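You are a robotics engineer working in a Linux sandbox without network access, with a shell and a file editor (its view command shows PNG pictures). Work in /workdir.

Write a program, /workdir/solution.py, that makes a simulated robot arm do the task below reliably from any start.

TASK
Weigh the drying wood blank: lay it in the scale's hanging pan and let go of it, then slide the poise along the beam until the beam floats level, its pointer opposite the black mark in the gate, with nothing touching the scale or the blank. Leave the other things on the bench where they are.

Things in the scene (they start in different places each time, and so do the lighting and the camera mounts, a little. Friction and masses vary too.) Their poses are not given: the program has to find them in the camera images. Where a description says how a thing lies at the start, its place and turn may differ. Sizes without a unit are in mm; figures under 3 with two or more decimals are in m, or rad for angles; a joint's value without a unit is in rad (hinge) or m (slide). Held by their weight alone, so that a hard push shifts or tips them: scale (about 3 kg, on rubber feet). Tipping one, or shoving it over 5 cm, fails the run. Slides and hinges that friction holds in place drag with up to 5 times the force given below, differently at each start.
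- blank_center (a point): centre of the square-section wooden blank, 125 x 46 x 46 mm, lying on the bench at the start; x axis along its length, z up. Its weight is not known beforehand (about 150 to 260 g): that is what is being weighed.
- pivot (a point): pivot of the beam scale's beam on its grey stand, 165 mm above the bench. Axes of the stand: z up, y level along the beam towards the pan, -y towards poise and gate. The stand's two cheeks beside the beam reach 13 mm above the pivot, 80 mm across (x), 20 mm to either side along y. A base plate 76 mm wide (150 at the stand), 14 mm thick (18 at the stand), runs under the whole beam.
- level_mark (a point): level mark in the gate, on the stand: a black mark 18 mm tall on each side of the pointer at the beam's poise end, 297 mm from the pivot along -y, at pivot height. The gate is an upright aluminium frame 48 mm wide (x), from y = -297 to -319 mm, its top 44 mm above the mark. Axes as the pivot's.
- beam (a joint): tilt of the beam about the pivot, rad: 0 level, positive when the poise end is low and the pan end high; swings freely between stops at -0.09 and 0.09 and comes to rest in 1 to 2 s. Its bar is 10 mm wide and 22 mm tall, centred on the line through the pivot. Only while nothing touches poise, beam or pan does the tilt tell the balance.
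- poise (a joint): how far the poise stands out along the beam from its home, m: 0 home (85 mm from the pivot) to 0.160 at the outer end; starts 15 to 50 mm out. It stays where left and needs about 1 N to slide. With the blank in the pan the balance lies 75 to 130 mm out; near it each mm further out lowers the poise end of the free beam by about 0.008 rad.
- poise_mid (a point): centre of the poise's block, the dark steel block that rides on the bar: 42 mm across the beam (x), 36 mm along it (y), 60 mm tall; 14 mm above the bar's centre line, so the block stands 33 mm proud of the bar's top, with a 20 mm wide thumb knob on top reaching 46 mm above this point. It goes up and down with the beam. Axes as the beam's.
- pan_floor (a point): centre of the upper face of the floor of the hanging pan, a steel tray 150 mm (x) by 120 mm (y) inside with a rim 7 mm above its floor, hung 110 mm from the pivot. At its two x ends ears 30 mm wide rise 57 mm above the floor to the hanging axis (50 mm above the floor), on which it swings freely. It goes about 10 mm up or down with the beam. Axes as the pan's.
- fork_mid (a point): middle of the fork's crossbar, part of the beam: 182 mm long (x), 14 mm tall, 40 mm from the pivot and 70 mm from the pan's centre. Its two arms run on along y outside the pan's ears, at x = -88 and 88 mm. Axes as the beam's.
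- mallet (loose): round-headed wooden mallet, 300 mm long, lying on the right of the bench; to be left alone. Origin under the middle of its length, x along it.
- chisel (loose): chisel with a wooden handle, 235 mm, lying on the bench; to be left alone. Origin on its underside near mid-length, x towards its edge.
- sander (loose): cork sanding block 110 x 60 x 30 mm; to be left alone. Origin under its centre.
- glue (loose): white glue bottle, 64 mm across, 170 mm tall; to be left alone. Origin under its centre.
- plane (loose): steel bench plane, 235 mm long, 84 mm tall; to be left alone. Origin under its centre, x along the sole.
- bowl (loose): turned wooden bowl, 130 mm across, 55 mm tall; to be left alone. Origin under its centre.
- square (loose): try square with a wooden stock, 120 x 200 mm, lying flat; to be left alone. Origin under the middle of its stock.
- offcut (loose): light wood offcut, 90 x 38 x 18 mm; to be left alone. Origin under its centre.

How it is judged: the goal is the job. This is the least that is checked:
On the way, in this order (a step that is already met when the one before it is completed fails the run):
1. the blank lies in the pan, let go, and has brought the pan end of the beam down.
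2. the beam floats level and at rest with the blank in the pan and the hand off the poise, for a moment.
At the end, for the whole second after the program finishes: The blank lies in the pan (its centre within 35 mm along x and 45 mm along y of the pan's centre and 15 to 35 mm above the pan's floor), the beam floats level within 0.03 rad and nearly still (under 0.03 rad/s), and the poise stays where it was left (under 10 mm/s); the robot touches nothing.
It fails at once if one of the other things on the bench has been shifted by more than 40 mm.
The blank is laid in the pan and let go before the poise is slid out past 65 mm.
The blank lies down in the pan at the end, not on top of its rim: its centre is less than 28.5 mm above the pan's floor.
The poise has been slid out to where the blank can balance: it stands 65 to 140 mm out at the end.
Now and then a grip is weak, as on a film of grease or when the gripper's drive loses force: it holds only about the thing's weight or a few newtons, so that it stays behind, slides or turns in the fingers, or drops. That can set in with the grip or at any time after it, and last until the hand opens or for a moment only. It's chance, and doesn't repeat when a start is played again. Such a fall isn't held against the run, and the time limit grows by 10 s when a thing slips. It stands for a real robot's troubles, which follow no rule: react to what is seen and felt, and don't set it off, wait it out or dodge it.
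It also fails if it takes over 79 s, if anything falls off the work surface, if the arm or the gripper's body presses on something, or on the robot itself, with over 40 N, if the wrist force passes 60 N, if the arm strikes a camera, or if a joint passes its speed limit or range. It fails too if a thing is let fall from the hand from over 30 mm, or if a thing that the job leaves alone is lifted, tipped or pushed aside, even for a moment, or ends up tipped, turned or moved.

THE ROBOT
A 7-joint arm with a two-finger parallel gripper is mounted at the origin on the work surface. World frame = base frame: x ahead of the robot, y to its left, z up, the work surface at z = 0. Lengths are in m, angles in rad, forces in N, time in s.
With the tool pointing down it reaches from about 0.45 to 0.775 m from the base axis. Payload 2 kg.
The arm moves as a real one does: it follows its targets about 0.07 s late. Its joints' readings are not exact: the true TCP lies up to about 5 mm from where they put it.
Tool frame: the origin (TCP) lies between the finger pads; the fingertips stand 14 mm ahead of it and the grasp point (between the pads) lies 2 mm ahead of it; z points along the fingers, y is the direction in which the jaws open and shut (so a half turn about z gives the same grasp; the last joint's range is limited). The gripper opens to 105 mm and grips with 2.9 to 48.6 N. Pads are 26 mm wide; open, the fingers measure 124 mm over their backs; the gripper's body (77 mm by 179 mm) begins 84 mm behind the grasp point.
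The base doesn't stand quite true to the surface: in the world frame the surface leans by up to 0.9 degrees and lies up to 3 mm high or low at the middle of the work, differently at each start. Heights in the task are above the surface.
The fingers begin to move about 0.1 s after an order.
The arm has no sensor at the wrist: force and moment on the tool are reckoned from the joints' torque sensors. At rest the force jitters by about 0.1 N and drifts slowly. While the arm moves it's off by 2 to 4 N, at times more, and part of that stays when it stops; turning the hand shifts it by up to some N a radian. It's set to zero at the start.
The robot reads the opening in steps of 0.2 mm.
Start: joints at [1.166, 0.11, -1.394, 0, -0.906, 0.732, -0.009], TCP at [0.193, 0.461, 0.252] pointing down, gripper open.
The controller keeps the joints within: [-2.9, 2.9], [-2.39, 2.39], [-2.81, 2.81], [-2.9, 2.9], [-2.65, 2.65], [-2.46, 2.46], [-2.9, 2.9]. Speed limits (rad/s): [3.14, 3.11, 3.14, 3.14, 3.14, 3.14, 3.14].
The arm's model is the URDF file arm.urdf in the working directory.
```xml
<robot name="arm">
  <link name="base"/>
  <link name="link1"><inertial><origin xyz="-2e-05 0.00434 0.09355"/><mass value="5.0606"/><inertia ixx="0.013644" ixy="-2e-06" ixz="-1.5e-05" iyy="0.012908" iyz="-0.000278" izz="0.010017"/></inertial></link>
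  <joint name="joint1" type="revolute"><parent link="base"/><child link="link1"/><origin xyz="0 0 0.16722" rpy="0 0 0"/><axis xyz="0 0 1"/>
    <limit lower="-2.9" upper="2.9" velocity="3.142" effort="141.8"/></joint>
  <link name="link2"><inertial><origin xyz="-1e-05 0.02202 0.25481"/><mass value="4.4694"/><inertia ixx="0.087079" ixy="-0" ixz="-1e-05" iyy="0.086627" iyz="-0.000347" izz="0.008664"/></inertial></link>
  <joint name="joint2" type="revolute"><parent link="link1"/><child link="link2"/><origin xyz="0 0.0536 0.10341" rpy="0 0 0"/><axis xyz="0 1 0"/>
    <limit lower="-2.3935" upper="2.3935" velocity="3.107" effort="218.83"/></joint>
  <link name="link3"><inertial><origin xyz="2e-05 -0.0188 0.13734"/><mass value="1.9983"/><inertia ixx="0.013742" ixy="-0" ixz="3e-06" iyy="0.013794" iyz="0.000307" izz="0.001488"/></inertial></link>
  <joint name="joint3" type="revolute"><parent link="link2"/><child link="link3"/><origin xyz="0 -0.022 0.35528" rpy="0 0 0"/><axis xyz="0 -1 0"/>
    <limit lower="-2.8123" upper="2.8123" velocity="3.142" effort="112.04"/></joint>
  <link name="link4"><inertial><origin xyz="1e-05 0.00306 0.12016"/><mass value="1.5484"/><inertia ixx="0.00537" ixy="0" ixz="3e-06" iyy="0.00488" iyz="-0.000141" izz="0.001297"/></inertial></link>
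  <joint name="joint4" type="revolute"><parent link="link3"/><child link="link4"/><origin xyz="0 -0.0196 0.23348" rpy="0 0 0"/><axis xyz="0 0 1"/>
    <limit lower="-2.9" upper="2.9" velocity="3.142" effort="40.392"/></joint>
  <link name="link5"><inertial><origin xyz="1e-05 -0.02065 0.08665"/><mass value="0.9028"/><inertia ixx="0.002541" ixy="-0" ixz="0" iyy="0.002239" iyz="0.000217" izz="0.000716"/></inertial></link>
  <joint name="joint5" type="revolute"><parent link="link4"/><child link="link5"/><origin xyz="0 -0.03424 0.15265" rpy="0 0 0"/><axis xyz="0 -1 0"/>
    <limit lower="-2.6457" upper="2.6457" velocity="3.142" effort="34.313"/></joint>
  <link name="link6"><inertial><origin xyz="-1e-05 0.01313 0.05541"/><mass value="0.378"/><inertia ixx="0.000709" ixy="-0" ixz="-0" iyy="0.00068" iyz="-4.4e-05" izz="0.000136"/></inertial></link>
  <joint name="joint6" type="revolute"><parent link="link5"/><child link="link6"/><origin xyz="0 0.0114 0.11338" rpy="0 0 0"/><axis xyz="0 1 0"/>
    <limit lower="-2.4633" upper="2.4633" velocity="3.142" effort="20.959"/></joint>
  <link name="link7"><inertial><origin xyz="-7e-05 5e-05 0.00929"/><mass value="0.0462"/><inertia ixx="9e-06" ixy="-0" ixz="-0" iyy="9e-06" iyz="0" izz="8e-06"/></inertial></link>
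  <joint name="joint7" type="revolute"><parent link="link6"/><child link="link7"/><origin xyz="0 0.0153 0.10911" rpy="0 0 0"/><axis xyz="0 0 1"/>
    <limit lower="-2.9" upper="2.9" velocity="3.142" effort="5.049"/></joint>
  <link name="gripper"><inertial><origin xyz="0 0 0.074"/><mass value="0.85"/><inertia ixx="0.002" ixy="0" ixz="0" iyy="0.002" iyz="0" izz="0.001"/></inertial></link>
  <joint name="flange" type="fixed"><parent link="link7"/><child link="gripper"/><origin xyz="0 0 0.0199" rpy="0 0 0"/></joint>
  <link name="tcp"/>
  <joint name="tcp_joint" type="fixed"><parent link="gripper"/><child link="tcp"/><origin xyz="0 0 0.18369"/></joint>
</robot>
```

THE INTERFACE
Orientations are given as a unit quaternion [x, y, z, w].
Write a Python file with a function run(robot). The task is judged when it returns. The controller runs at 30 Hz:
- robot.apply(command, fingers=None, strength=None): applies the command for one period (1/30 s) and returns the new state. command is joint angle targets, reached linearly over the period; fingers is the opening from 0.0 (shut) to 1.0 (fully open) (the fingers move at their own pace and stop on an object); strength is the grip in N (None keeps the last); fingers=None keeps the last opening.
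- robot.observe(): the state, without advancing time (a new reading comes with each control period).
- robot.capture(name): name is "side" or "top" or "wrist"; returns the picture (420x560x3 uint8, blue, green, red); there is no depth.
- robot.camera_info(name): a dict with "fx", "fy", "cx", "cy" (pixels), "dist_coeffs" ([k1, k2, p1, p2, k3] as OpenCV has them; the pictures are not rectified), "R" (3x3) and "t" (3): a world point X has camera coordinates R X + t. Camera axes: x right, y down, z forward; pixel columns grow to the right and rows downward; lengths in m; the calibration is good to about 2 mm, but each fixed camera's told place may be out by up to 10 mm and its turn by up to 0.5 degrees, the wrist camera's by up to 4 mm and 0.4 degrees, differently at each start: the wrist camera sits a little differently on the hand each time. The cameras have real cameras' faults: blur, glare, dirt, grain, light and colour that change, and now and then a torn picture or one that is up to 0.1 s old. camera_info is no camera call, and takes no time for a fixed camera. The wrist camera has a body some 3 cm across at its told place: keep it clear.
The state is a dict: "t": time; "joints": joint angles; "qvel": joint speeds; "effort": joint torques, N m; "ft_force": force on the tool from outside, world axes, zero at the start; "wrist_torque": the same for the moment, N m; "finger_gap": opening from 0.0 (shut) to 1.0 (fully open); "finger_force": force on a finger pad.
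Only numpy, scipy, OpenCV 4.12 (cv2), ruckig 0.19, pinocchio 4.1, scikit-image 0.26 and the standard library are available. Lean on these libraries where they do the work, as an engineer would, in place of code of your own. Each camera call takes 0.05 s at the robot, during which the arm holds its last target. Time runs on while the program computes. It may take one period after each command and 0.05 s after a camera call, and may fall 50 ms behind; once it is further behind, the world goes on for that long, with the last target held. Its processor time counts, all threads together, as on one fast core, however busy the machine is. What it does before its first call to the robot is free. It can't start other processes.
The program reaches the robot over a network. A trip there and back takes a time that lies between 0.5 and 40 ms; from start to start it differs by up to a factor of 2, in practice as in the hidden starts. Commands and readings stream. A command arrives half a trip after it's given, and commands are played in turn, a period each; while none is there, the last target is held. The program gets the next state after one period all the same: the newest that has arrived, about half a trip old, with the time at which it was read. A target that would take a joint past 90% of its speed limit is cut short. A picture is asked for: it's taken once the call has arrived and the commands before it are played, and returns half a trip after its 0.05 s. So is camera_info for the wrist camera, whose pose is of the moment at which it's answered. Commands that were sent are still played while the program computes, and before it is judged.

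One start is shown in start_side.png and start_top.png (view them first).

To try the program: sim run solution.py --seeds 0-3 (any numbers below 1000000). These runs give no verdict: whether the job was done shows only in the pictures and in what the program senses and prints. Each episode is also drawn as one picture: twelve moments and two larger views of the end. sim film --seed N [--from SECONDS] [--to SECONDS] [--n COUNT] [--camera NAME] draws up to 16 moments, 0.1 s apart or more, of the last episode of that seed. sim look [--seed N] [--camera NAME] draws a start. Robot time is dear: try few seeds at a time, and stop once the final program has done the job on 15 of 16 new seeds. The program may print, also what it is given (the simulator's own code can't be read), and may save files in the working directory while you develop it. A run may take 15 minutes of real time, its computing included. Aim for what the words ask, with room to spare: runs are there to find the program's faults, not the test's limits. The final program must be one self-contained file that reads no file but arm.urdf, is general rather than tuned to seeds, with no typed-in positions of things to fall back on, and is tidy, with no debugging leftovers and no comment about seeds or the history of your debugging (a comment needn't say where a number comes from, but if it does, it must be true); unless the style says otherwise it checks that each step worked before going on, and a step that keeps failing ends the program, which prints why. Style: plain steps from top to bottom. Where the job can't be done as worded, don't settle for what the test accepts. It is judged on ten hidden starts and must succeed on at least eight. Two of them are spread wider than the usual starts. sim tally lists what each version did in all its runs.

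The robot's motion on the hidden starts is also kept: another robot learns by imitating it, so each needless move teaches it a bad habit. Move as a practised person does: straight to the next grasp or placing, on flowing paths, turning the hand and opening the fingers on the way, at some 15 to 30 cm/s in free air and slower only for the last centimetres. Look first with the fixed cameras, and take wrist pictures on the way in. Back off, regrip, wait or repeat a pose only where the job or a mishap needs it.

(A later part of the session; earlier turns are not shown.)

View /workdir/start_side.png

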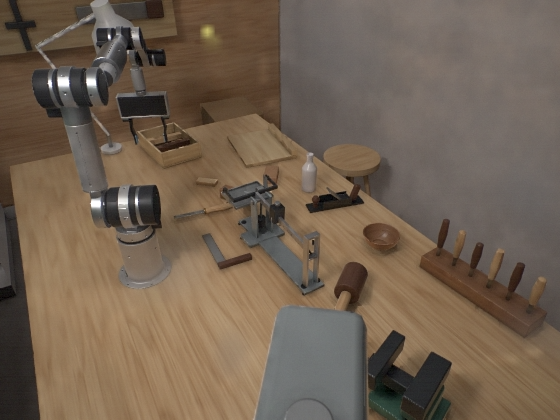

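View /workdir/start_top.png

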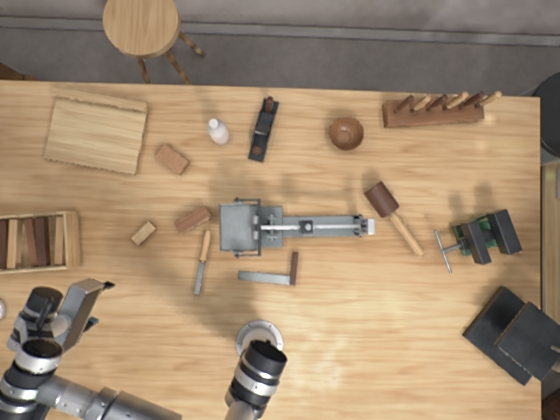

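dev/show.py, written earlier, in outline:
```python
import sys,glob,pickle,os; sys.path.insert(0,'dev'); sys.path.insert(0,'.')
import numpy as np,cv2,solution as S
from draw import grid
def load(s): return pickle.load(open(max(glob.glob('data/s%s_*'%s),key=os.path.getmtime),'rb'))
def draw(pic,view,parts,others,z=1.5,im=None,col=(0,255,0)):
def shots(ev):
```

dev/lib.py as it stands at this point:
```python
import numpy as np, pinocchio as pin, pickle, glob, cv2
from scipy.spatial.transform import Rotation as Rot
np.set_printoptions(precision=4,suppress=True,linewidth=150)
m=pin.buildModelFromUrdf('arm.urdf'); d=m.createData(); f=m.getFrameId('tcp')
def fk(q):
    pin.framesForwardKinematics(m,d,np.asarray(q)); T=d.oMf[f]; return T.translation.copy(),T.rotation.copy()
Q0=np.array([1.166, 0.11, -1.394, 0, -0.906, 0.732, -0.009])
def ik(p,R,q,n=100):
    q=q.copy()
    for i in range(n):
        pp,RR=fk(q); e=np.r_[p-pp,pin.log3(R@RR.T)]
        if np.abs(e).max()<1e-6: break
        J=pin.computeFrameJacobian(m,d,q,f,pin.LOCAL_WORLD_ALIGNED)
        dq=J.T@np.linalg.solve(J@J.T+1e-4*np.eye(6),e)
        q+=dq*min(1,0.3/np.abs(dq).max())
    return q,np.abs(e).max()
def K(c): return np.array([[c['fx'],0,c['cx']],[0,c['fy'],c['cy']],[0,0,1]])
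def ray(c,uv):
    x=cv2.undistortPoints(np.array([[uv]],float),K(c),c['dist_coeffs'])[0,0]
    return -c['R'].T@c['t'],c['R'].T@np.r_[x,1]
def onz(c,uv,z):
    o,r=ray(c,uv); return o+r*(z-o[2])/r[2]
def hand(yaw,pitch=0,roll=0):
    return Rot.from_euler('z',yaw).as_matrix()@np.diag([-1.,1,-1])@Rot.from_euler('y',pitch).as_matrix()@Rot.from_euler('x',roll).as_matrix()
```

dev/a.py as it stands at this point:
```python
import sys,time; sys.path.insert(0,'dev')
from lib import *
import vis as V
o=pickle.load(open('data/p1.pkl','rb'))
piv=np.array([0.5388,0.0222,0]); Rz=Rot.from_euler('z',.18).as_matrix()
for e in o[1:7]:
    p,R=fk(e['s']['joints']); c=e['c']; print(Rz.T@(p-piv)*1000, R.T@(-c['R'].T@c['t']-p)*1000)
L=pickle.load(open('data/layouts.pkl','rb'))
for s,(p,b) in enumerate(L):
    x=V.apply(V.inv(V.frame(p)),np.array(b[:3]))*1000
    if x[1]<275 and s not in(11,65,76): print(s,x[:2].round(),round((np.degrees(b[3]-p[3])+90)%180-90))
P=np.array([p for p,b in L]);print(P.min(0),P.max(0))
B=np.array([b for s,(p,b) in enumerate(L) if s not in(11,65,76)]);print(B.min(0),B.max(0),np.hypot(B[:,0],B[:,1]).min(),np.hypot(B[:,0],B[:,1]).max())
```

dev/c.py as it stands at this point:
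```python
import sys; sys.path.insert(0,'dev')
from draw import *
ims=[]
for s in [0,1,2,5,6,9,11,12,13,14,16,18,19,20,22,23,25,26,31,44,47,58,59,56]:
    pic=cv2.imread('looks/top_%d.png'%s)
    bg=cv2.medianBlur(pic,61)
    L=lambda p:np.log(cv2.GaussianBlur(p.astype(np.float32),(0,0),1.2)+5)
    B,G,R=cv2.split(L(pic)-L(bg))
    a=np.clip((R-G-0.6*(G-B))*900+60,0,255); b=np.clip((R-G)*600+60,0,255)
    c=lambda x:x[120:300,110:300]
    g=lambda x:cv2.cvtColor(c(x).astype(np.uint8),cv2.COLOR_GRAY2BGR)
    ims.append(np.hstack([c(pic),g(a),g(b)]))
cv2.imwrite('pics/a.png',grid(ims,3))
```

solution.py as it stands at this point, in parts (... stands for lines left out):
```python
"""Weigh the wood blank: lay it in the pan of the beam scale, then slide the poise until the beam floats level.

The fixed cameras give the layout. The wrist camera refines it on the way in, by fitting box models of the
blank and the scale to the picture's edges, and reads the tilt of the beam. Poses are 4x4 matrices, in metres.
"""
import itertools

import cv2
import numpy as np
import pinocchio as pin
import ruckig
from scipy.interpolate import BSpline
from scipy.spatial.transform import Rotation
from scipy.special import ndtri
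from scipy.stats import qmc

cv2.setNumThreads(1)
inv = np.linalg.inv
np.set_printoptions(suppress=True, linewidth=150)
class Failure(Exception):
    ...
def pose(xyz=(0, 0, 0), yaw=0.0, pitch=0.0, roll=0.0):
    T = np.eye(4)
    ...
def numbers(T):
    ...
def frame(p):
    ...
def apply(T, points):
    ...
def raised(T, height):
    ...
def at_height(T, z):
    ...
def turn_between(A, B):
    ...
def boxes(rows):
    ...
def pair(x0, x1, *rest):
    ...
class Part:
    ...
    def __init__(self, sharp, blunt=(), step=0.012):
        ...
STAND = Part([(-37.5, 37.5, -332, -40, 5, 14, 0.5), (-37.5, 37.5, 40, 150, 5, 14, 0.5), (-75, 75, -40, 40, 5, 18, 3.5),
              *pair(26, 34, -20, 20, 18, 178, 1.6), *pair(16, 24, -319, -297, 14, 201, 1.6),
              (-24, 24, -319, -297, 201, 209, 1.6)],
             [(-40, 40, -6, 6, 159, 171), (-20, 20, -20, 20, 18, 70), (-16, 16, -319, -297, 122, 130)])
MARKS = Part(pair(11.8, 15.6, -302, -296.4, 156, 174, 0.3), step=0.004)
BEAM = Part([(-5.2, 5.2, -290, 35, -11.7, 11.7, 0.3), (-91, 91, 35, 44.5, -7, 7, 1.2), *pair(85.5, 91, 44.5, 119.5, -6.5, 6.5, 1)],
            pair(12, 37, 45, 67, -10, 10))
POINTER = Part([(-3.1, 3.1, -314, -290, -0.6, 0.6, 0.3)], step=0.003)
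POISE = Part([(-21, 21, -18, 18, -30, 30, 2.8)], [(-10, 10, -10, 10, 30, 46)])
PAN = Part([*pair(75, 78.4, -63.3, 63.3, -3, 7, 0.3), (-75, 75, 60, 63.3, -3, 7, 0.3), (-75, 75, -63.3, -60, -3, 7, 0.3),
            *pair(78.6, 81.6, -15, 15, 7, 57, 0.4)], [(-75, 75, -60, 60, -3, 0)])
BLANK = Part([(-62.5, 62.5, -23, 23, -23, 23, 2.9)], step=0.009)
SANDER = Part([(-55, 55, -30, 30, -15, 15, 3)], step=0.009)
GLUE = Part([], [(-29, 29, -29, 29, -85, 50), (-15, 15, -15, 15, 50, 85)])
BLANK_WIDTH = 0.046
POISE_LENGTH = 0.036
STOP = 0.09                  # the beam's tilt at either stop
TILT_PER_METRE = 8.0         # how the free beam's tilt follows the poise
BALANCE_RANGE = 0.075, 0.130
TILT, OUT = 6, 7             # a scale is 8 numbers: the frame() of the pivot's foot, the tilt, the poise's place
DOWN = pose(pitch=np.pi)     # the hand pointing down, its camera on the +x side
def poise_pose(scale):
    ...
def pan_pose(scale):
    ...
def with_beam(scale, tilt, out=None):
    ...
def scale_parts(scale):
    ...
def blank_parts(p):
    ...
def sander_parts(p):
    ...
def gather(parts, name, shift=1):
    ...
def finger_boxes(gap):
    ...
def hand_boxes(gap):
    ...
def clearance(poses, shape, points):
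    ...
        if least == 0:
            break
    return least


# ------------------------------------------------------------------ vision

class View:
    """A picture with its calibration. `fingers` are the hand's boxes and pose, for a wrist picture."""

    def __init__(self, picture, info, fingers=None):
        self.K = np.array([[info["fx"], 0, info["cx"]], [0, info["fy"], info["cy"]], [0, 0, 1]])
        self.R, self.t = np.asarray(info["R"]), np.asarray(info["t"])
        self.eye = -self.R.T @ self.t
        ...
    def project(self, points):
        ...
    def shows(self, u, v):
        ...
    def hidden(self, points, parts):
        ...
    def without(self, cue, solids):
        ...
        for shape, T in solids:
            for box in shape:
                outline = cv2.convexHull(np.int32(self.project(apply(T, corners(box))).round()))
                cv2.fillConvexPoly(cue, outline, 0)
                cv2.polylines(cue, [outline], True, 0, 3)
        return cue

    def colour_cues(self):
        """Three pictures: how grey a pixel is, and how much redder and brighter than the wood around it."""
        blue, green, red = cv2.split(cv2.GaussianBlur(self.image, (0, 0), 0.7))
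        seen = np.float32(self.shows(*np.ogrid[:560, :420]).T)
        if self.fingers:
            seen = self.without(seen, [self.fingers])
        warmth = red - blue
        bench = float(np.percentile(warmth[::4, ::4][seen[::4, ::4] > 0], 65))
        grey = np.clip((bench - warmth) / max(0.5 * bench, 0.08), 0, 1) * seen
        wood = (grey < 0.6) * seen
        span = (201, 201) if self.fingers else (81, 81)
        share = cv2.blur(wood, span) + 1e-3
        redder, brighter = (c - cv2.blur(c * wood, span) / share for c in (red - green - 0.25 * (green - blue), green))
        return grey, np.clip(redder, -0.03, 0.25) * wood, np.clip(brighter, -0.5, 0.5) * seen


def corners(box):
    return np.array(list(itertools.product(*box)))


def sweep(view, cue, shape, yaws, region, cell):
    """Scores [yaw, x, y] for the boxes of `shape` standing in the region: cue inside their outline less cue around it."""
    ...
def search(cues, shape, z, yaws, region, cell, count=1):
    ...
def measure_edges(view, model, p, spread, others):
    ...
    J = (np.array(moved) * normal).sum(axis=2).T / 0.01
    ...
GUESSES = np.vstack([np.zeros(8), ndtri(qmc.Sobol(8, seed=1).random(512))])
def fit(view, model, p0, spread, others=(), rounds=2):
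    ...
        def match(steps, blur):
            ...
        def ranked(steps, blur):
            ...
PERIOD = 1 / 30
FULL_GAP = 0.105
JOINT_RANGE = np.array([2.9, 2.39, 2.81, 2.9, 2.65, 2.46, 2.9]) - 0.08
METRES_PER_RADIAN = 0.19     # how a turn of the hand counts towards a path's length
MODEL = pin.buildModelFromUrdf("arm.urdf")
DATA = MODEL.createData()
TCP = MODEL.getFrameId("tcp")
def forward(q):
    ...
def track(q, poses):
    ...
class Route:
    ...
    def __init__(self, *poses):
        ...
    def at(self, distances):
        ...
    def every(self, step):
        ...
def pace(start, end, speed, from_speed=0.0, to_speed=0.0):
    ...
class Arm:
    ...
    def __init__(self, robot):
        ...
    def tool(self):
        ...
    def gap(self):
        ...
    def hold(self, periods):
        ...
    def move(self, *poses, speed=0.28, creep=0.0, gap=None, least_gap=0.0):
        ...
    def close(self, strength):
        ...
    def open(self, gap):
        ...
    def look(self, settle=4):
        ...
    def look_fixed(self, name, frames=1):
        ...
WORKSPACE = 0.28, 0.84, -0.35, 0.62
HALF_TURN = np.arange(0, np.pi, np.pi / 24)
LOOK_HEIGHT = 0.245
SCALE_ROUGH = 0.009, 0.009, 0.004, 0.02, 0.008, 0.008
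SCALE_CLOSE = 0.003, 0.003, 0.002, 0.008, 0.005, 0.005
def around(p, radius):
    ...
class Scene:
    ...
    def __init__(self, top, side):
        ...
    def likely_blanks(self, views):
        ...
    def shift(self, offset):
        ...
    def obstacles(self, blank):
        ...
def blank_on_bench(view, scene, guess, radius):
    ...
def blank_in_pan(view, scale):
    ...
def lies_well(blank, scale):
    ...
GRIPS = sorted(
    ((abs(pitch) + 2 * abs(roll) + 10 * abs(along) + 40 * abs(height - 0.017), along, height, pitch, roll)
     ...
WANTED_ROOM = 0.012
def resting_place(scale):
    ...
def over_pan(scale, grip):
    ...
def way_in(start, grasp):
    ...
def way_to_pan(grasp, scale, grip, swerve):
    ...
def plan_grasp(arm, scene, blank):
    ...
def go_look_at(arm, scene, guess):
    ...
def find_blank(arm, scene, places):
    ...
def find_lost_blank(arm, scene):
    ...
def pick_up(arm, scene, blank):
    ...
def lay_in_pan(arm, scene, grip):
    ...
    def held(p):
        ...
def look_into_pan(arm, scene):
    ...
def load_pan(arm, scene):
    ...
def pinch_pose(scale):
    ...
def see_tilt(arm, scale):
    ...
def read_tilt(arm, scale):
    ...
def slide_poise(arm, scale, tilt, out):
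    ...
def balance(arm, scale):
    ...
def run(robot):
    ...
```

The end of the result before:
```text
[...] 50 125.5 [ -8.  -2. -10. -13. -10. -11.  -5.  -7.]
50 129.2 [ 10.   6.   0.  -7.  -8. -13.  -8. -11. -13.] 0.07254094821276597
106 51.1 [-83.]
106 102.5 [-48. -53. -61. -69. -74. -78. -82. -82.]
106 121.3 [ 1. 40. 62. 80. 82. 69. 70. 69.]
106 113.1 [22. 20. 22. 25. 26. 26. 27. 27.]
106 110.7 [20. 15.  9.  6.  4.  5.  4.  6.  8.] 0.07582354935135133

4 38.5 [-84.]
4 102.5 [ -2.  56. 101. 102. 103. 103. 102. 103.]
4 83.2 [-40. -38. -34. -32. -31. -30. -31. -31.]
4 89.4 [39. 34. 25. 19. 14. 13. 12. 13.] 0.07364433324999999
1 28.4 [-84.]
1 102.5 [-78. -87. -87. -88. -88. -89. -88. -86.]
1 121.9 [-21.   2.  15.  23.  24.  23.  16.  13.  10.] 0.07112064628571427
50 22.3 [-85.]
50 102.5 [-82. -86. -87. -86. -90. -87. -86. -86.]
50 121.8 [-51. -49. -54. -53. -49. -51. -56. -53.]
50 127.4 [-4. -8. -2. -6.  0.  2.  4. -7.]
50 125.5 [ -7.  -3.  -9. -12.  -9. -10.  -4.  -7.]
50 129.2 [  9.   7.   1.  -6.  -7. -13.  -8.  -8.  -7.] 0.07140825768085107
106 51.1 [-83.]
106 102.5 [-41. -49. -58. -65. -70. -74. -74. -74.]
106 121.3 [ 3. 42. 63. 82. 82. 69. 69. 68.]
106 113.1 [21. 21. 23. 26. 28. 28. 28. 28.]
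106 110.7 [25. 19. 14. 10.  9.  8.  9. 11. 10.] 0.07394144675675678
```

```bash
cd /workdir; cat >> dev/show.py <<'E'
def fixed(ev):
    P={'top':[],'side':[]};I={}
    for e in ev:
        if e[0]=='apply': break
        if e[0]=='cap': P[e[1]].append(e[2])
        if e[0]=='info': I[e[1]]=e[2]
    return [(np.mean(P[n],axis=0,dtype=np.float32),I[n]) for n in('top','side')]
E
python3 - <<'E'
import sys; sys.path.insert(0,'dev')
from show import *
ims=[]
g=lambda x:cv2.cvtColor(np.uint8(np.clip(x,0,255)),cv2.COLOR_GRAY2BGR)
for s in (11,50):
  for pic,info in fixed(load(s)):
    v=S.View(pic,info); a,b,c=v.colour_cues(); ims+=[np.uint8(pic)[60:340],g(a*255)[60:340],g(b*1500+50)[60:340]]
for s,i in((11,4),(50,0),(50,2)):
    o=shots(load(s))[i]; a,b,c=o['view'].colour_cues(); ims+=[o['pic'][:280],g(a*255)[:280],g(b*1500+50)[:280]]
cv2.imwrite('pics/a.png',grid(ims,3))
E
```

View /workdir/pics/a.png

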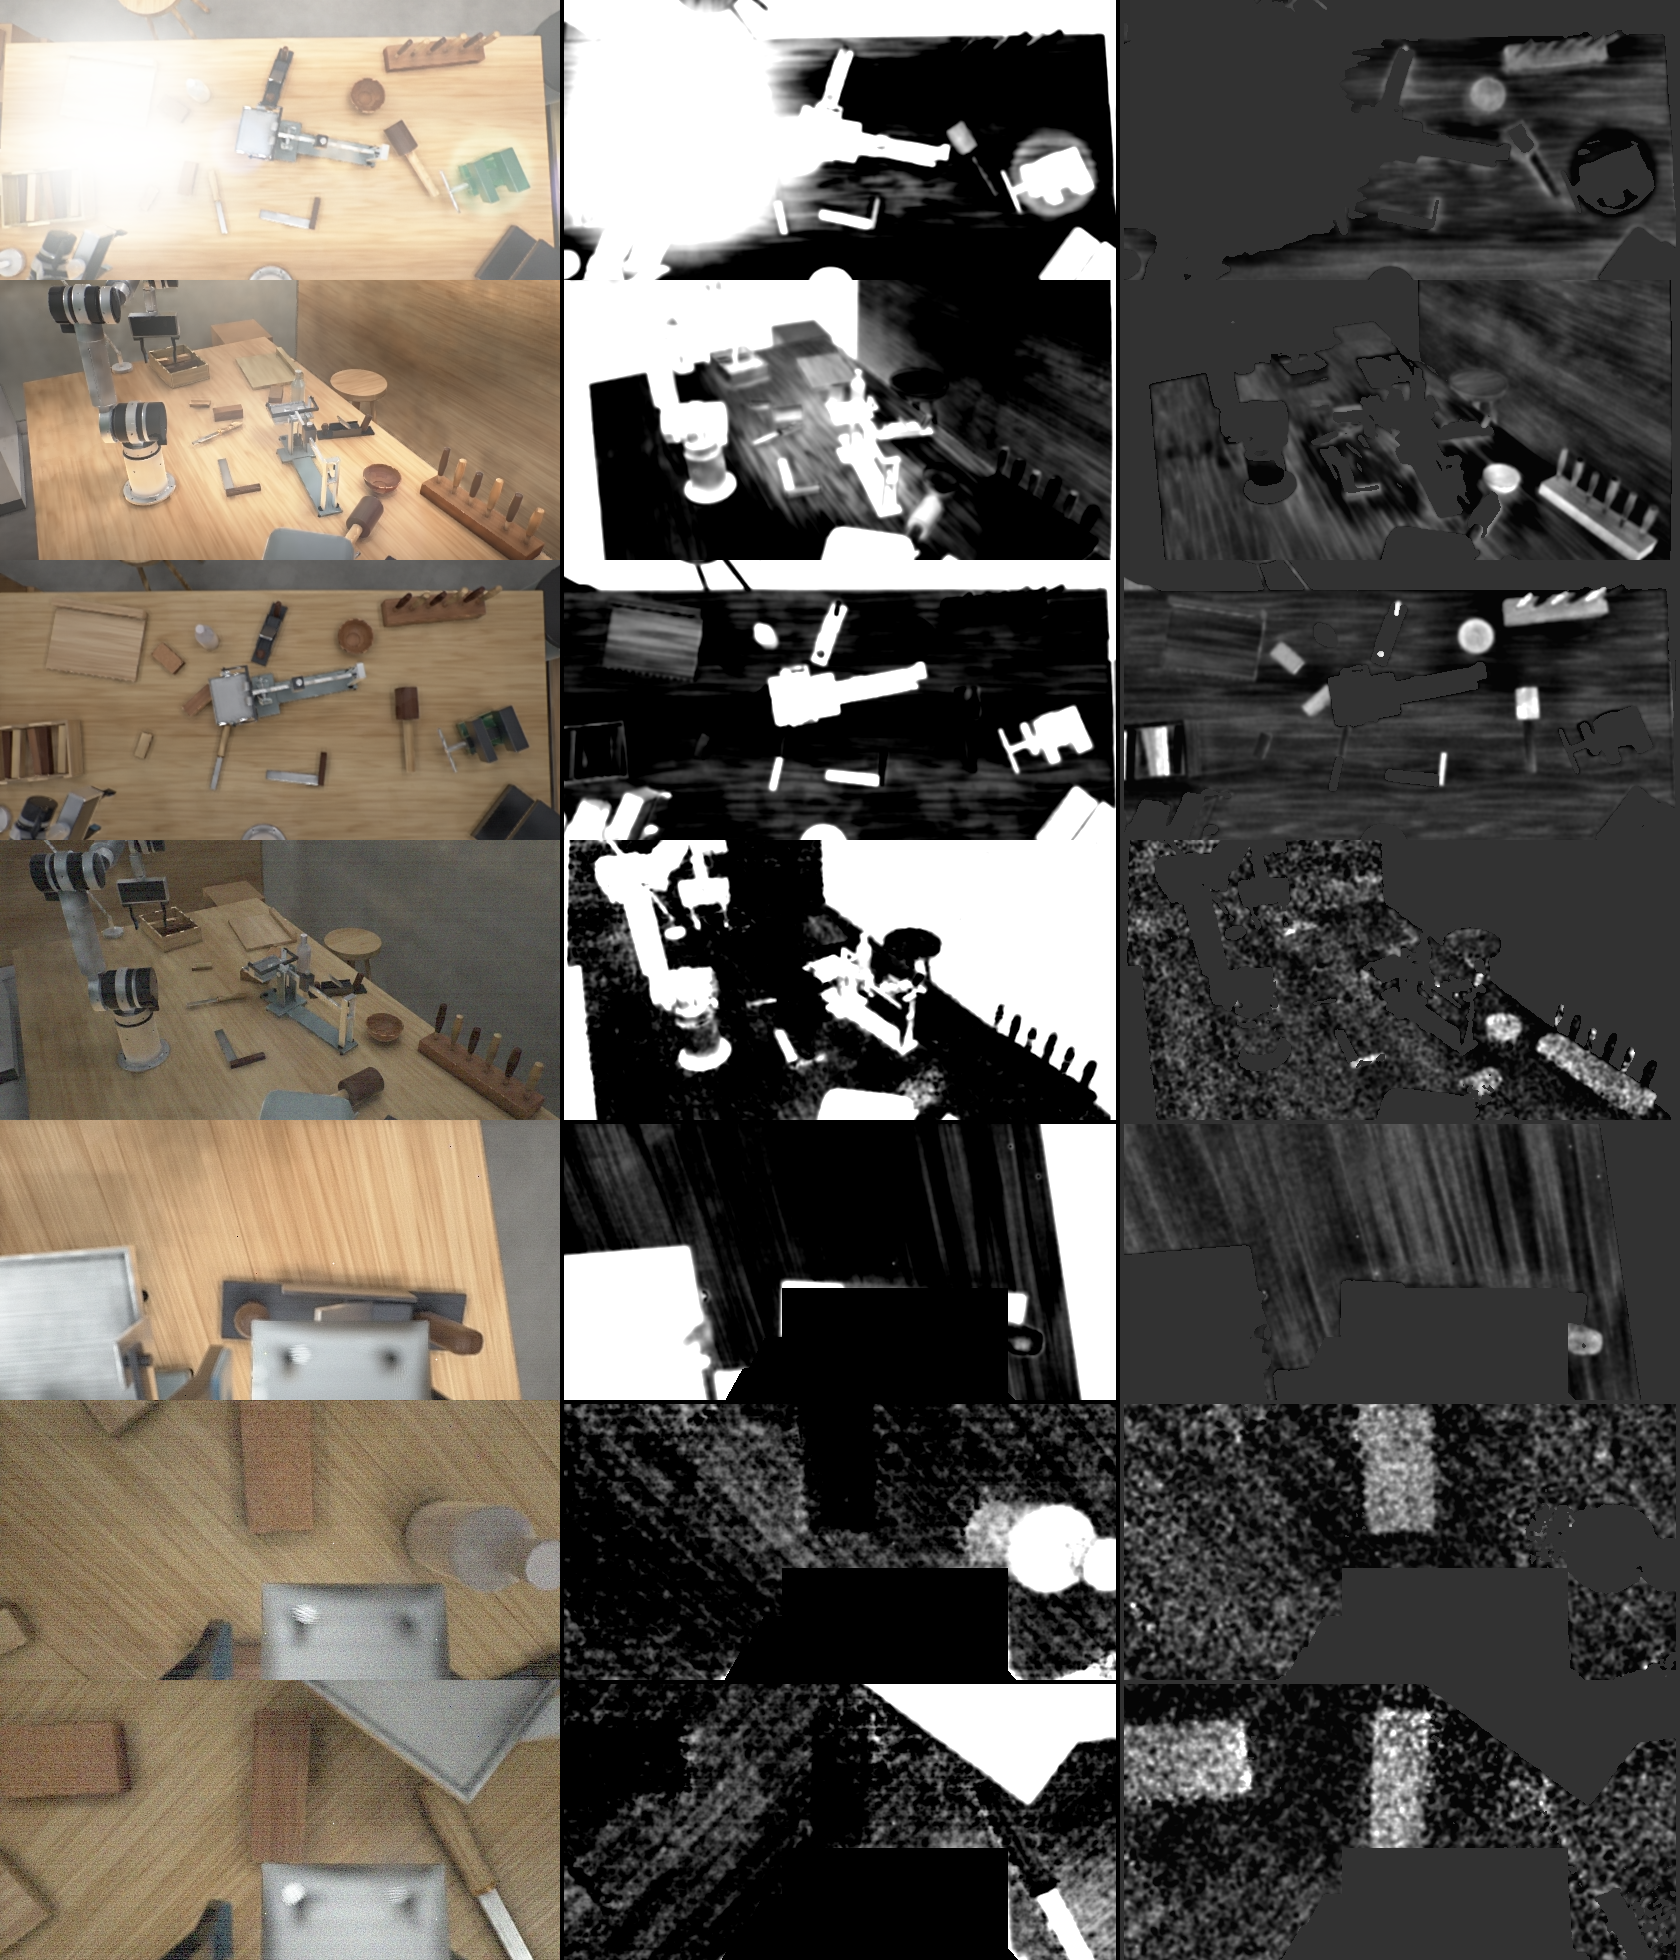

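```bash
cd /workdir; python3 - <<'E'
s=open('solution.py').read()
a=s.index("    def colour_cues(self):");b=s.index("def corners(box):")
s=s[:a]+'''    @functools.cached_property
    def cues(self):
        """Pictures of how grey a pixel is, and of how much redder and brighter it is than the wood around it.
        Glare washes colours out, so they are reckoned in proportion to the bench's colour nearby."""
        blue, green, red = cv2.split(cv2.GaussianBlur(self.image, (0, 0), 1.5 if self.fingers else 0.7))
        seen = np.float32(self.shows(*np.ogrid[:560, :420]).T)
        if self.fingers:
            seen = self.without(seen, [self.fingers])
        warmth = red - blue
        coarse, window = ((20, 15), 15) if self.fingers else ((56, 42), 9)
        bench = ndimage.percentile_filter(cv2.resize(warmth, coarse, interpolation=cv2.INTER_AREA), 75 if self.fingers else 65, window)
        bench = np.maximum(cv2.resize(cv2.blur(bench, (3, 3)), (560, 420)), 0.05)
        grey = np.clip(2 * (1 - warmth / bench), 0, 1) * seen
        wood = (grey < 0.8) * seen
        span = (201, 201) if self.fingers else (61, 61)
        share = cv2.blur(wood, span) + 1e-3
        gain = np.clip(0.35 / bench, 1, 4)
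        redder, brighter = (gain * (c - cv2.blur(c * wood, span) / share) for c in (red - green - HUE[0] * (green - blue), green))
        return Cues(grey, np.clip(redder, -0.03, 0.25) * wood, np.clip(brighter, -0.5, 0.5) * seen)


'''+s[b:]
s=s.replace("import itertools\n","import collections\nimport functools\nimport itertools\n",1).replace("import ruckig\n","import ruckig\nfrom scipy import ndimage\n")
s=s.replace("class View:","HUE=[0.25]\nCues = collections.namedtuple(\"Cues\", \"grey redder brighter\")\n\n\nclass View:")
s=s.replace(".colour_cues()",".cues")
open('solution.py','w').write(s)
E
cat > dev/rank.py <<'E'
import sys,time; sys.path.insert(0,'dev')
from show import *
import lib
D=pickle.load(open(sorted(glob.glob('data/p0_*'))[0],'rb')); c=D['top_i']
L=pickle.load(open('data/layouts.pkl','rb')); T=[np.array(b[:2]) for p,b in L]
for s,uv in {11:(188.5,238),65:(207,238),76:(146.5,227)}.items(): T[s]=lib.onz(c,uv,.03)[:2]
reg=(.28,.8,.05,.62); cell=.005; X,Y=np.meshgrid(reg[0]+np.arange(105)*cell,reg[2]+np.arange(115)*cell,indexing='ij')
hue=float(sys.argv[1]); S.HUE[0]=hue
res={}
for s in range(112):
    v=S.View(cv2.imread('looks/top_%d.png'%s),c); g,r,b=v.cues
    z=lambda P,h:P.boxes+np.array([0,0,h])[:,None]
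    dk=np.clip(-b,-.1,.4)*(g<.8)
    A=[S.sweep(v,cu,z(P,h),S.HALF_TURN,reg,cell) for P,h in((S.BLANK,.023),(S.SANDER,.015)) for cu in(r,np.float32(dk))]
    n,m=A[0].shape[1:]; x,y=X[:n,:m],Y[:n,:m]; d=np.hypot(x-T[s][0],y-T[s][1]); ok=(np.hypot(x,y)>.38)&(np.hypot(x,y)<.8)
    for k in (0,.1,.2,.3):
      for w in (0,.4,.6,.75):
        sc=((A[0]+k*A[1]).max(0)-w*np.maximum((A[2]+k*A[3]).max(0),0))*ok
        res.setdefault((k,w),[]).append(sc[d<.02].max()/sc[d>.05].max())
for k,r in res.items():
    r=np.array(r); o=np.argsort(r)[:6]; print(hue,k,(r<1).sum(),(r<1.2).sum(),np.median(r).round(2),[(int(i),float(r[i].round(2))) for i in o])
E
export OMP_NUM_THREADS=1; for h in 0.1 0.3 0.5 0.7; do python3 dev/rank.py $h > r$h.txt & done; wait; cat r0.*.txt; rm r0.*.txt c?.txt b.txt
```

```text
0.1 (0, 0) 5 12 1.75 [(11, 0.4699999988079071), (76, 0.7200000286102295), (50, 0.8899999856948853), (103, 0.9300000071525574), (17, 0.9599999785423279), (3, 1.0099999904632568)]
0.1 (0, 0.4) 5 11 1.71 [(11, 0.5199999809265137), (76, 0.7300000190734863), (1, 0.8199999928474426), (3, 0.9900000095367432), (103, 1.0), (17, 1.0099999904632568)]
0.1 (0, 0.6) 6 13 1.62 [(11, 0.6100000143051147), (1, 0.6299999952316284), (76, 0.7400000095367432), (3, 0.9399999976158142), (31, 0.9599999785423279), (17, 0.9900000095367432)]
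0.1 (0, 0.75) 7 18 1.49 [(1, 0.47999998927116394), (11, 0.7200000286102295), (76, 0.75), (3, 0.800000011920929), (31, 0.8999999761581421), (12, 0.9200000166893005)]
0.1 (0.1, 0) 2 9 1.77 [(11, 0.5199999809265137), (50, 0.9200000166893005), (56, 1.0199999809265137), (19, 1.0299999713897705), (20, 1.0299999713897705), (1, 1.0700000524520874)]
0.1 (0.1, 0.4) 3 8 1.72 [(11, 0.5600000023841858), (1, 0.8500000238418579), (19, 0.9700000286102295), (50, 1.0399999618530273), (56, 1.1100000143051147), (3, 1.1299999952316284)]
0.1 (0.1, 0.6) 5 9 1.67 [(1, 0.6399999856948853), (11, 0.6700000166893005), (19, 0.8899999856948853), (3, 0.949999988079071), (12, 0.949999988079071), (87, 1.0399999618530273)]
0.1 (0.1, 0.75) 8 22 1.5 [(1, 0.4699999988079071), (12, 0.7099999785423279), (11, 0.7799999713897705), (3, 0.7900000214576721), (19, 0.8100000023841858), (31, 0.9100000262260437)]
0.1 (0.2, 0) 3 10 1.77 [(11, 0.550000011920929), (19, 0.8600000143051147), (50, 0.9399999976158142), (56, 1.0099999904632568), (20, 1.0499999523162842), (1, 1.090000033378601)]
0.1 (0.2, 0.4) 3 9 1.74 [(11, 0.6000000238418579), (19, 0.7699999809265137), (1, 0.8700000047683716), (50, 1.0399999618530273), (68, 1.090000033378601), (20, 1.100000023841858)]
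0.1 (0.2, 0.6) 6 14 1.63 [(1, 0.6600000262260437), (19, 0.6800000071525574), (11, 0.7099999785423279), (12, 0.8799999952316284), (3, 0.949999988079071), (68, 0.9700000286102295)]
0.1 (0.2, 0.75) 12 29 1.46 [(1, 0.49000000953674316), (19, 0.5799999833106995), (12, 0.6200000047683716), (31, 0.7900000214576721), (3, 0.7900000214576721), (11, 0.8299999833106995)]
0.1 (0.3, 0) 4 10 1.76 [(11, 0.5799999833106995), (19, 0.7799999713897705), (50, 0.9399999976158142), (20, 0.9700000286102295), (56, 1.0), (68, 1.0099999904632568)]
0.1 (0.3, 0.4) 4 11 1.74 [(11, 0.6100000143051147), (19, 0.6600000262260437), (1, 0.8799999952316284), (68, 0.9200000166893005), (50, 1.059999942779541), (20, 1.059999942779541)]
0.1 (0.3, 0.6) 6 17 1.58 [(19, 0.5600000023841858), (1, 0.6600000262260437), (11, 0.7300000190734863), (68, 0.800000011920929), (12, 0.8399999737739563), (3, 0.9599999785423279)]
0.1 (0.3, 0.75) 18 43 1.35 [(19, 0.44999998807907104), (1, 0.49000000953674316), (12, 0.5699999928474426), (68, 0.6800000071525574), (31, 0.7799999713897705), (3, 0.800000011920929)]
0.3 (0, 0) 4 11 1.79 [(11, 0.6800000071525574), (50, 0.9200000166893005), (103, 0.9800000190734863), (76, 0.9800000190734863), (3, 1.0700000524520874), (17, 1.0700000524520874)]
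0.3 (0, 0.4) 3 9 1.74 [(11, 0.6700000166893005), (1, 0.9100000262260437), (76, 0.9900000095367432), (65, 1.0499999523162842), (50, 1.059999942779541), (87, 1.0800000429153442)]
0.3 (0, 0.6) 5 13 1.66 [(1, 0.699999988079071), (11, 0.7200000286102295), (76, 0.9399999976158142), (65, 0.9800000190734863), (3, 1.0), (87, 1.0700000524520874)]
0.3 (0, 0.75) 8 15 1.54 [(1, 0.5299999713897705), (11, 0.7799999713897705), (76, 0.7900000214576721), (3, 0.8600000143051147), (65, 0.8899999856948853), (9, 0.949999988079071)]
0.3 (0.1, 0) 2 8 1.78 [(11, 0.7099999785423279), (50, 0.9399999976158142), (65, 1.0099999904632568), (19, 1.0700000524520874), (56, 1.090000033378601), (20, 1.149999976158142)]
0.3 (0.1, 0.4) 2 8 1.77 [(11, 0.7200000286102295), (1, 0.9200000166893005), (19, 1.0099999904632568), (65, 1.0399999618530273), (87, 1.0800000429153442), (50, 1.090000033378601)]
0.3 (0.1, 0.6) 7 8 1.7 [(1, 0.699999988079071), (11, 0.7900000214576721), (19, 0.9399999976158142), (65, 0.9800000190734863), (3, 0.9900000095367432), (87, 0.9900000095367432)]
0.3 (0.1, 0.75) 9 18 1.52 [(1, 0.5199999809265137), (12, 0.75), (3, 0.8299999833106995), (19, 0.8500000238418579), (11, 0.8600000143051147), (65, 0.8700000047683716)]
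0.3 (0.2, 0) 4 9 1.8 [(11, 0.7300000190734863), (19, 0.8999999761581421), (65, 0.9599999785423279), (50, 0.9599999785423279), (56, 1.0700000524520874), (20, 1.149999976158142)]
0.3 (0.2, 0.4) 4 8 1.77 [(11, 0.7200000286102295), (19, 0.8100000023841858), (1, 0.9300000071525574), (65, 0.9900000095367432), (50, 1.0700000524520874), (68, 1.090000033378601)]
0.3 (0.2, 0.6) 7 9 1.66 [(1, 0.7099999785423279), (19, 0.7200000286102295), (11, 0.800000011920929), (12, 0.9100000262260437), (65, 0.9599999785423279), (68, 0.9599999785423279)]
0.3 (0.2, 0.75) 12 25 1.45 [(1, 0.5299999713897705), (19, 0.6100000143051147), (12, 0.6399999856948853), (3, 0.8199999928474426), (68, 0.8299999833106995), (87, 0.8399999737739563)]
0.3 (0.3, 0) 4 11 1.78 [(11, 0.7400000095367432), (19, 0.8100000023841858), (65, 0.9200000166893005), (50, 0.9599999785423279), (68, 1.0199999809265137), (69, 1.0499999523162842)]
0.3 (0.3, 0.4) 5 10 1.75 [(19, 0.6800000071525574), (11, 0.7200000286102295), (68, 0.9200000166893005), (1, 0.9300000071525574), (65, 0.949999988079071), (50, 1.0700000524520874)]
0.3 (0.3, 0.6) 7 14 1.61 [(19, 0.5799999833106995), (1, 0.7099999785423279), (68, 0.7900000214576721), (11, 0.8100000023841858), (12, 0.8700000047683716), (65, 0.9300000071525574)]
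0.3 (0.3, 0.75) 16 39 1.36 [(19, 0.46000000834465027), (1, 0.5299999713897705), (12, 0.5799999833106995), (68, 0.6700000166893005), (65, 0.8100000023841858), (3, 0.8299999833106995)]
0.5 (0, 0) 2 8 1.8 [(11, 0.6600000262260437), (50, 0.949999988079071), (65, 1.0199999809265137), (87, 1.0399999618530273), (103, 1.059999942779541), (3, 1.1299999952316284)]
0.5 (0, 0.4) 2 10 1.74 [(11, 0.6100000143051147), (65, 0.9800000190734863), (1, 1.0099999904632568), (87, 1.0199999809265137), (50, 1.1100000143051147), (103, 1.1699999570846558)]
0.5 (0, 0.6) 4 7 1.64 [(11, 0.6299999952316284), (1, 0.7699999809265137), (65, 0.9700000286102295), (9, 0.9800000190734863), (87, 1.0), (76, 1.0099999904632568)]
0.5 (0, 0.75) 7 14 1.54 [(1, 0.5699999928474426), (11, 0.6499999761581421), (9, 0.8199999928474426), (76, 0.8399999737739563), (65, 0.8500000238418579), (3, 0.8899999856948853)]
0.5 (0.1, 0) 3 6 1.82 [(11, 0.6600000262260437), (65, 0.949999988079071), (50, 0.9700000286102295), (19, 1.1200000047683716), (56, 1.1699999570846558), (87, 1.1799999475479126)]
0.5 (0.1, 0.4) 3 7 1.79 [(11, 0.6299999952316284), (65, 0.9200000166893005), (1, 1.0), (87, 1.0399999618530273), (19, 1.0499999523162842), (50, 1.1299999952316284)]
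0.5 (0.1, 0.6) 5 8 1.72 [(11, 0.6700000166893005), (1, 0.7599999904632568), (65, 0.9100000262260437), (87, 0.9700000286102295), (19, 0.9800000190734863), (3, 1.0299999713897705)]
0.5 (0.1, 0.75) 8 18 1.55 [(1, 0.5699999928474426), (11, 0.7099999785423279), (12, 0.800000011920929), (9, 0.8399999737739563), (3, 0.8799999952316284), (87, 0.8899999856948853)]
0.5 (0.2, 0) 4 8 1.81 [(11, 0.6800000071525574), (65, 0.9100000262260437), (19, 0.9300000071525574), (50, 0.9800000190734863), (69, 1.0199999809265137), (56, 1.1399999856948853)]
0.5 (0.2, 0.4) 4 8 1.81 [(11, 0.6499999761581421), (19, 0.8399999737739563), (65, 0.8899999856948853), (1, 0.9900000095367432), (69, 1.0399999618530273), (68, 1.0800000429153442)]
0.5 (0.2, 0.6) 7 11 1.67 [(11, 0.6899999976158142), (19, 0.75), (1, 0.7599999904632568), (65, 0.8799999952316284), (87, 0.9399999976158142), (12, 0.949999988079071)]
0.5 (0.2, 0.75) 12 26 1.48 [(1, 0.5600000023841858), (19, 0.6399999856948853), (12, 0.6600000262260437), (11, 0.7300000190734863), (87, 0.800000011920929), (68, 0.8199999928474426)]
0.5 (0.3, 0) 5 10 1.8 [(11, 0.699999988079071), (19, 0.8399999737739563), (65, 0.8799999952316284), (69, 0.8999999761581421), (50, 0.9800000190734863), (68, 1.0099999904632568)]
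0.5 (0.3, 0.4) 6 7 1.76 [(11, 0.6499999761581421), (19, 0.7099999785423279), (65, 0.8600000143051147), (69, 0.9100000262260437), (68, 0.9300000071525574), (1, 0.9800000190734863)]
0.5 (0.3, 0.6) 7 12 1.62 [(19, 0.6000000238418579), (11, 0.699999988079071), (1, 0.75), (68, 0.7799999713897705), (65, 0.8600000143051147), (12, 0.8899999856948853)]
0.5 (0.3, 0.75) 15 37 1.41 [(19, 0.49000000953674316), (1, 0.5600000023841858), (12, 0.6000000238418579), (68, 0.6499999761581421), (11, 0.7400000095367432), (65, 0.7799999713897705)]
0.7 (0, 0) 4 8 1.81 [(11, 0.6600000262260437), (87, 0.9800000190734863), (65, 0.9800000190734863), (50, 0.9800000190734863), (37, 1.090000033378601), (2, 1.1100000143051147)]
0.7 (0, 0.4) 3 7 1.75 [(11, 0.6100000143051147), (65, 0.9200000166893005), (87, 0.9700000286102295), (9, 1.0399999618530273), (1, 1.090000033378601), (2, 1.1100000143051147)]
0.7 (0, 0.6) 5 9 1.64 [(11, 0.5699999928474426), (1, 0.8500000238418579), (9, 0.8500000238418579), (65, 0.8799999952316284), (87, 0.9300000071525574), (76, 1.059999942779541)]
0.7 (0, 0.75) 7 19 1.55 [(11, 0.5299999713897705), (1, 0.6200000047683716), (9, 0.699999988079071), (65, 0.7699999809265137), (87, 0.8600000143051147), (76, 0.8799999952316284)]
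0.7 (0.1, 0) 3 6 1.84 [(11, 0.6499999761581421), (65, 0.9300000071525574), (50, 1.0), (69, 1.0199999809265137), (87, 1.1399999856948853), (19, 1.159999966621399)]
0.7 (0.1, 0.4) 4 8 1.82 [(11, 0.5899999737739563), (65, 0.8899999856948853), (87, 1.0), (69, 1.0), (1, 1.059999942779541), (19, 1.100000023841858)]
0.7 (0.1, 0.6) 6 9 1.72 [(11, 0.5899999737739563), (1, 0.8100000023841858), (65, 0.8899999856948853), (9, 0.9200000166893005), (87, 0.9200000166893005), (69, 0.949999988079071)]
0.7 (0.1, 0.75) 10 19 1.54 [(1, 0.6000000238418579), (11, 0.6100000143051147), (9, 0.7400000095367432), (87, 0.8399999737739563), (12, 0.8500000238418579), (65, 0.8899999856948853)]
0.7 (0.2, 0) 4 7 1.83 [(11, 0.6499999761581421), (69, 0.8600000143051147), (65, 0.8799999952316284), (19, 0.9700000286102295), (50, 1.0), (68, 1.159999966621399)]
0.7 (0.2, 0.4) 4 8 1.81 [(11, 0.6100000143051147), (65, 0.8500000238418579), (69, 0.8500000238418579), (19, 0.8799999952316284), (1, 1.0399999618530273), (87, 1.059999942779541)]
0.7 (0.2, 0.6) 9 11 1.68 [(11, 0.6000000238418579), (19, 0.7900000214576721), (1, 0.800000011920929), (69, 0.8299999833106995), (65, 0.8500000238418579), (87, 0.8899999856948853)]
0.7 (0.2, 0.75) 13 22 1.49 [(1, 0.5899999737739563), (11, 0.6200000047683716), (19, 0.6800000071525574), (12, 0.699999988079071), (9, 0.7699999809265137), (87, 0.7799999713897705)]
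0.7 (0.3, 0) 4 9 1.81 [(11, 0.6600000262260437), (69, 0.7699999809265137), (65, 0.8500000238418579), (19, 0.8700000047683716), (50, 1.0), (68, 1.0)]
0.7 (0.3, 0.4) 5 8 1.79 [(11, 0.6200000047683716), (19, 0.7400000095367432), (69, 0.7699999809265137), (65, 0.8299999833106995), (68, 0.9300000071525574), (1, 1.0299999713897705)]
0.7 (0.3, 0.6) 8 12 1.65 [(11, 0.6200000047683716), (19, 0.6399999856948853), (69, 0.7699999809265137), (68, 0.7699999809265137), (1, 0.7799999713897705), (65, 0.8299999833106995)]
0.7 (0.3, 0.75) 14 36 1.42 [(19, 0.5099999904632568), (1, 0.5799999833106995), (12, 0.6200000047683716), (68, 0.6299999952316284), (11, 0.6499999761581421), (87, 0.75)]
```

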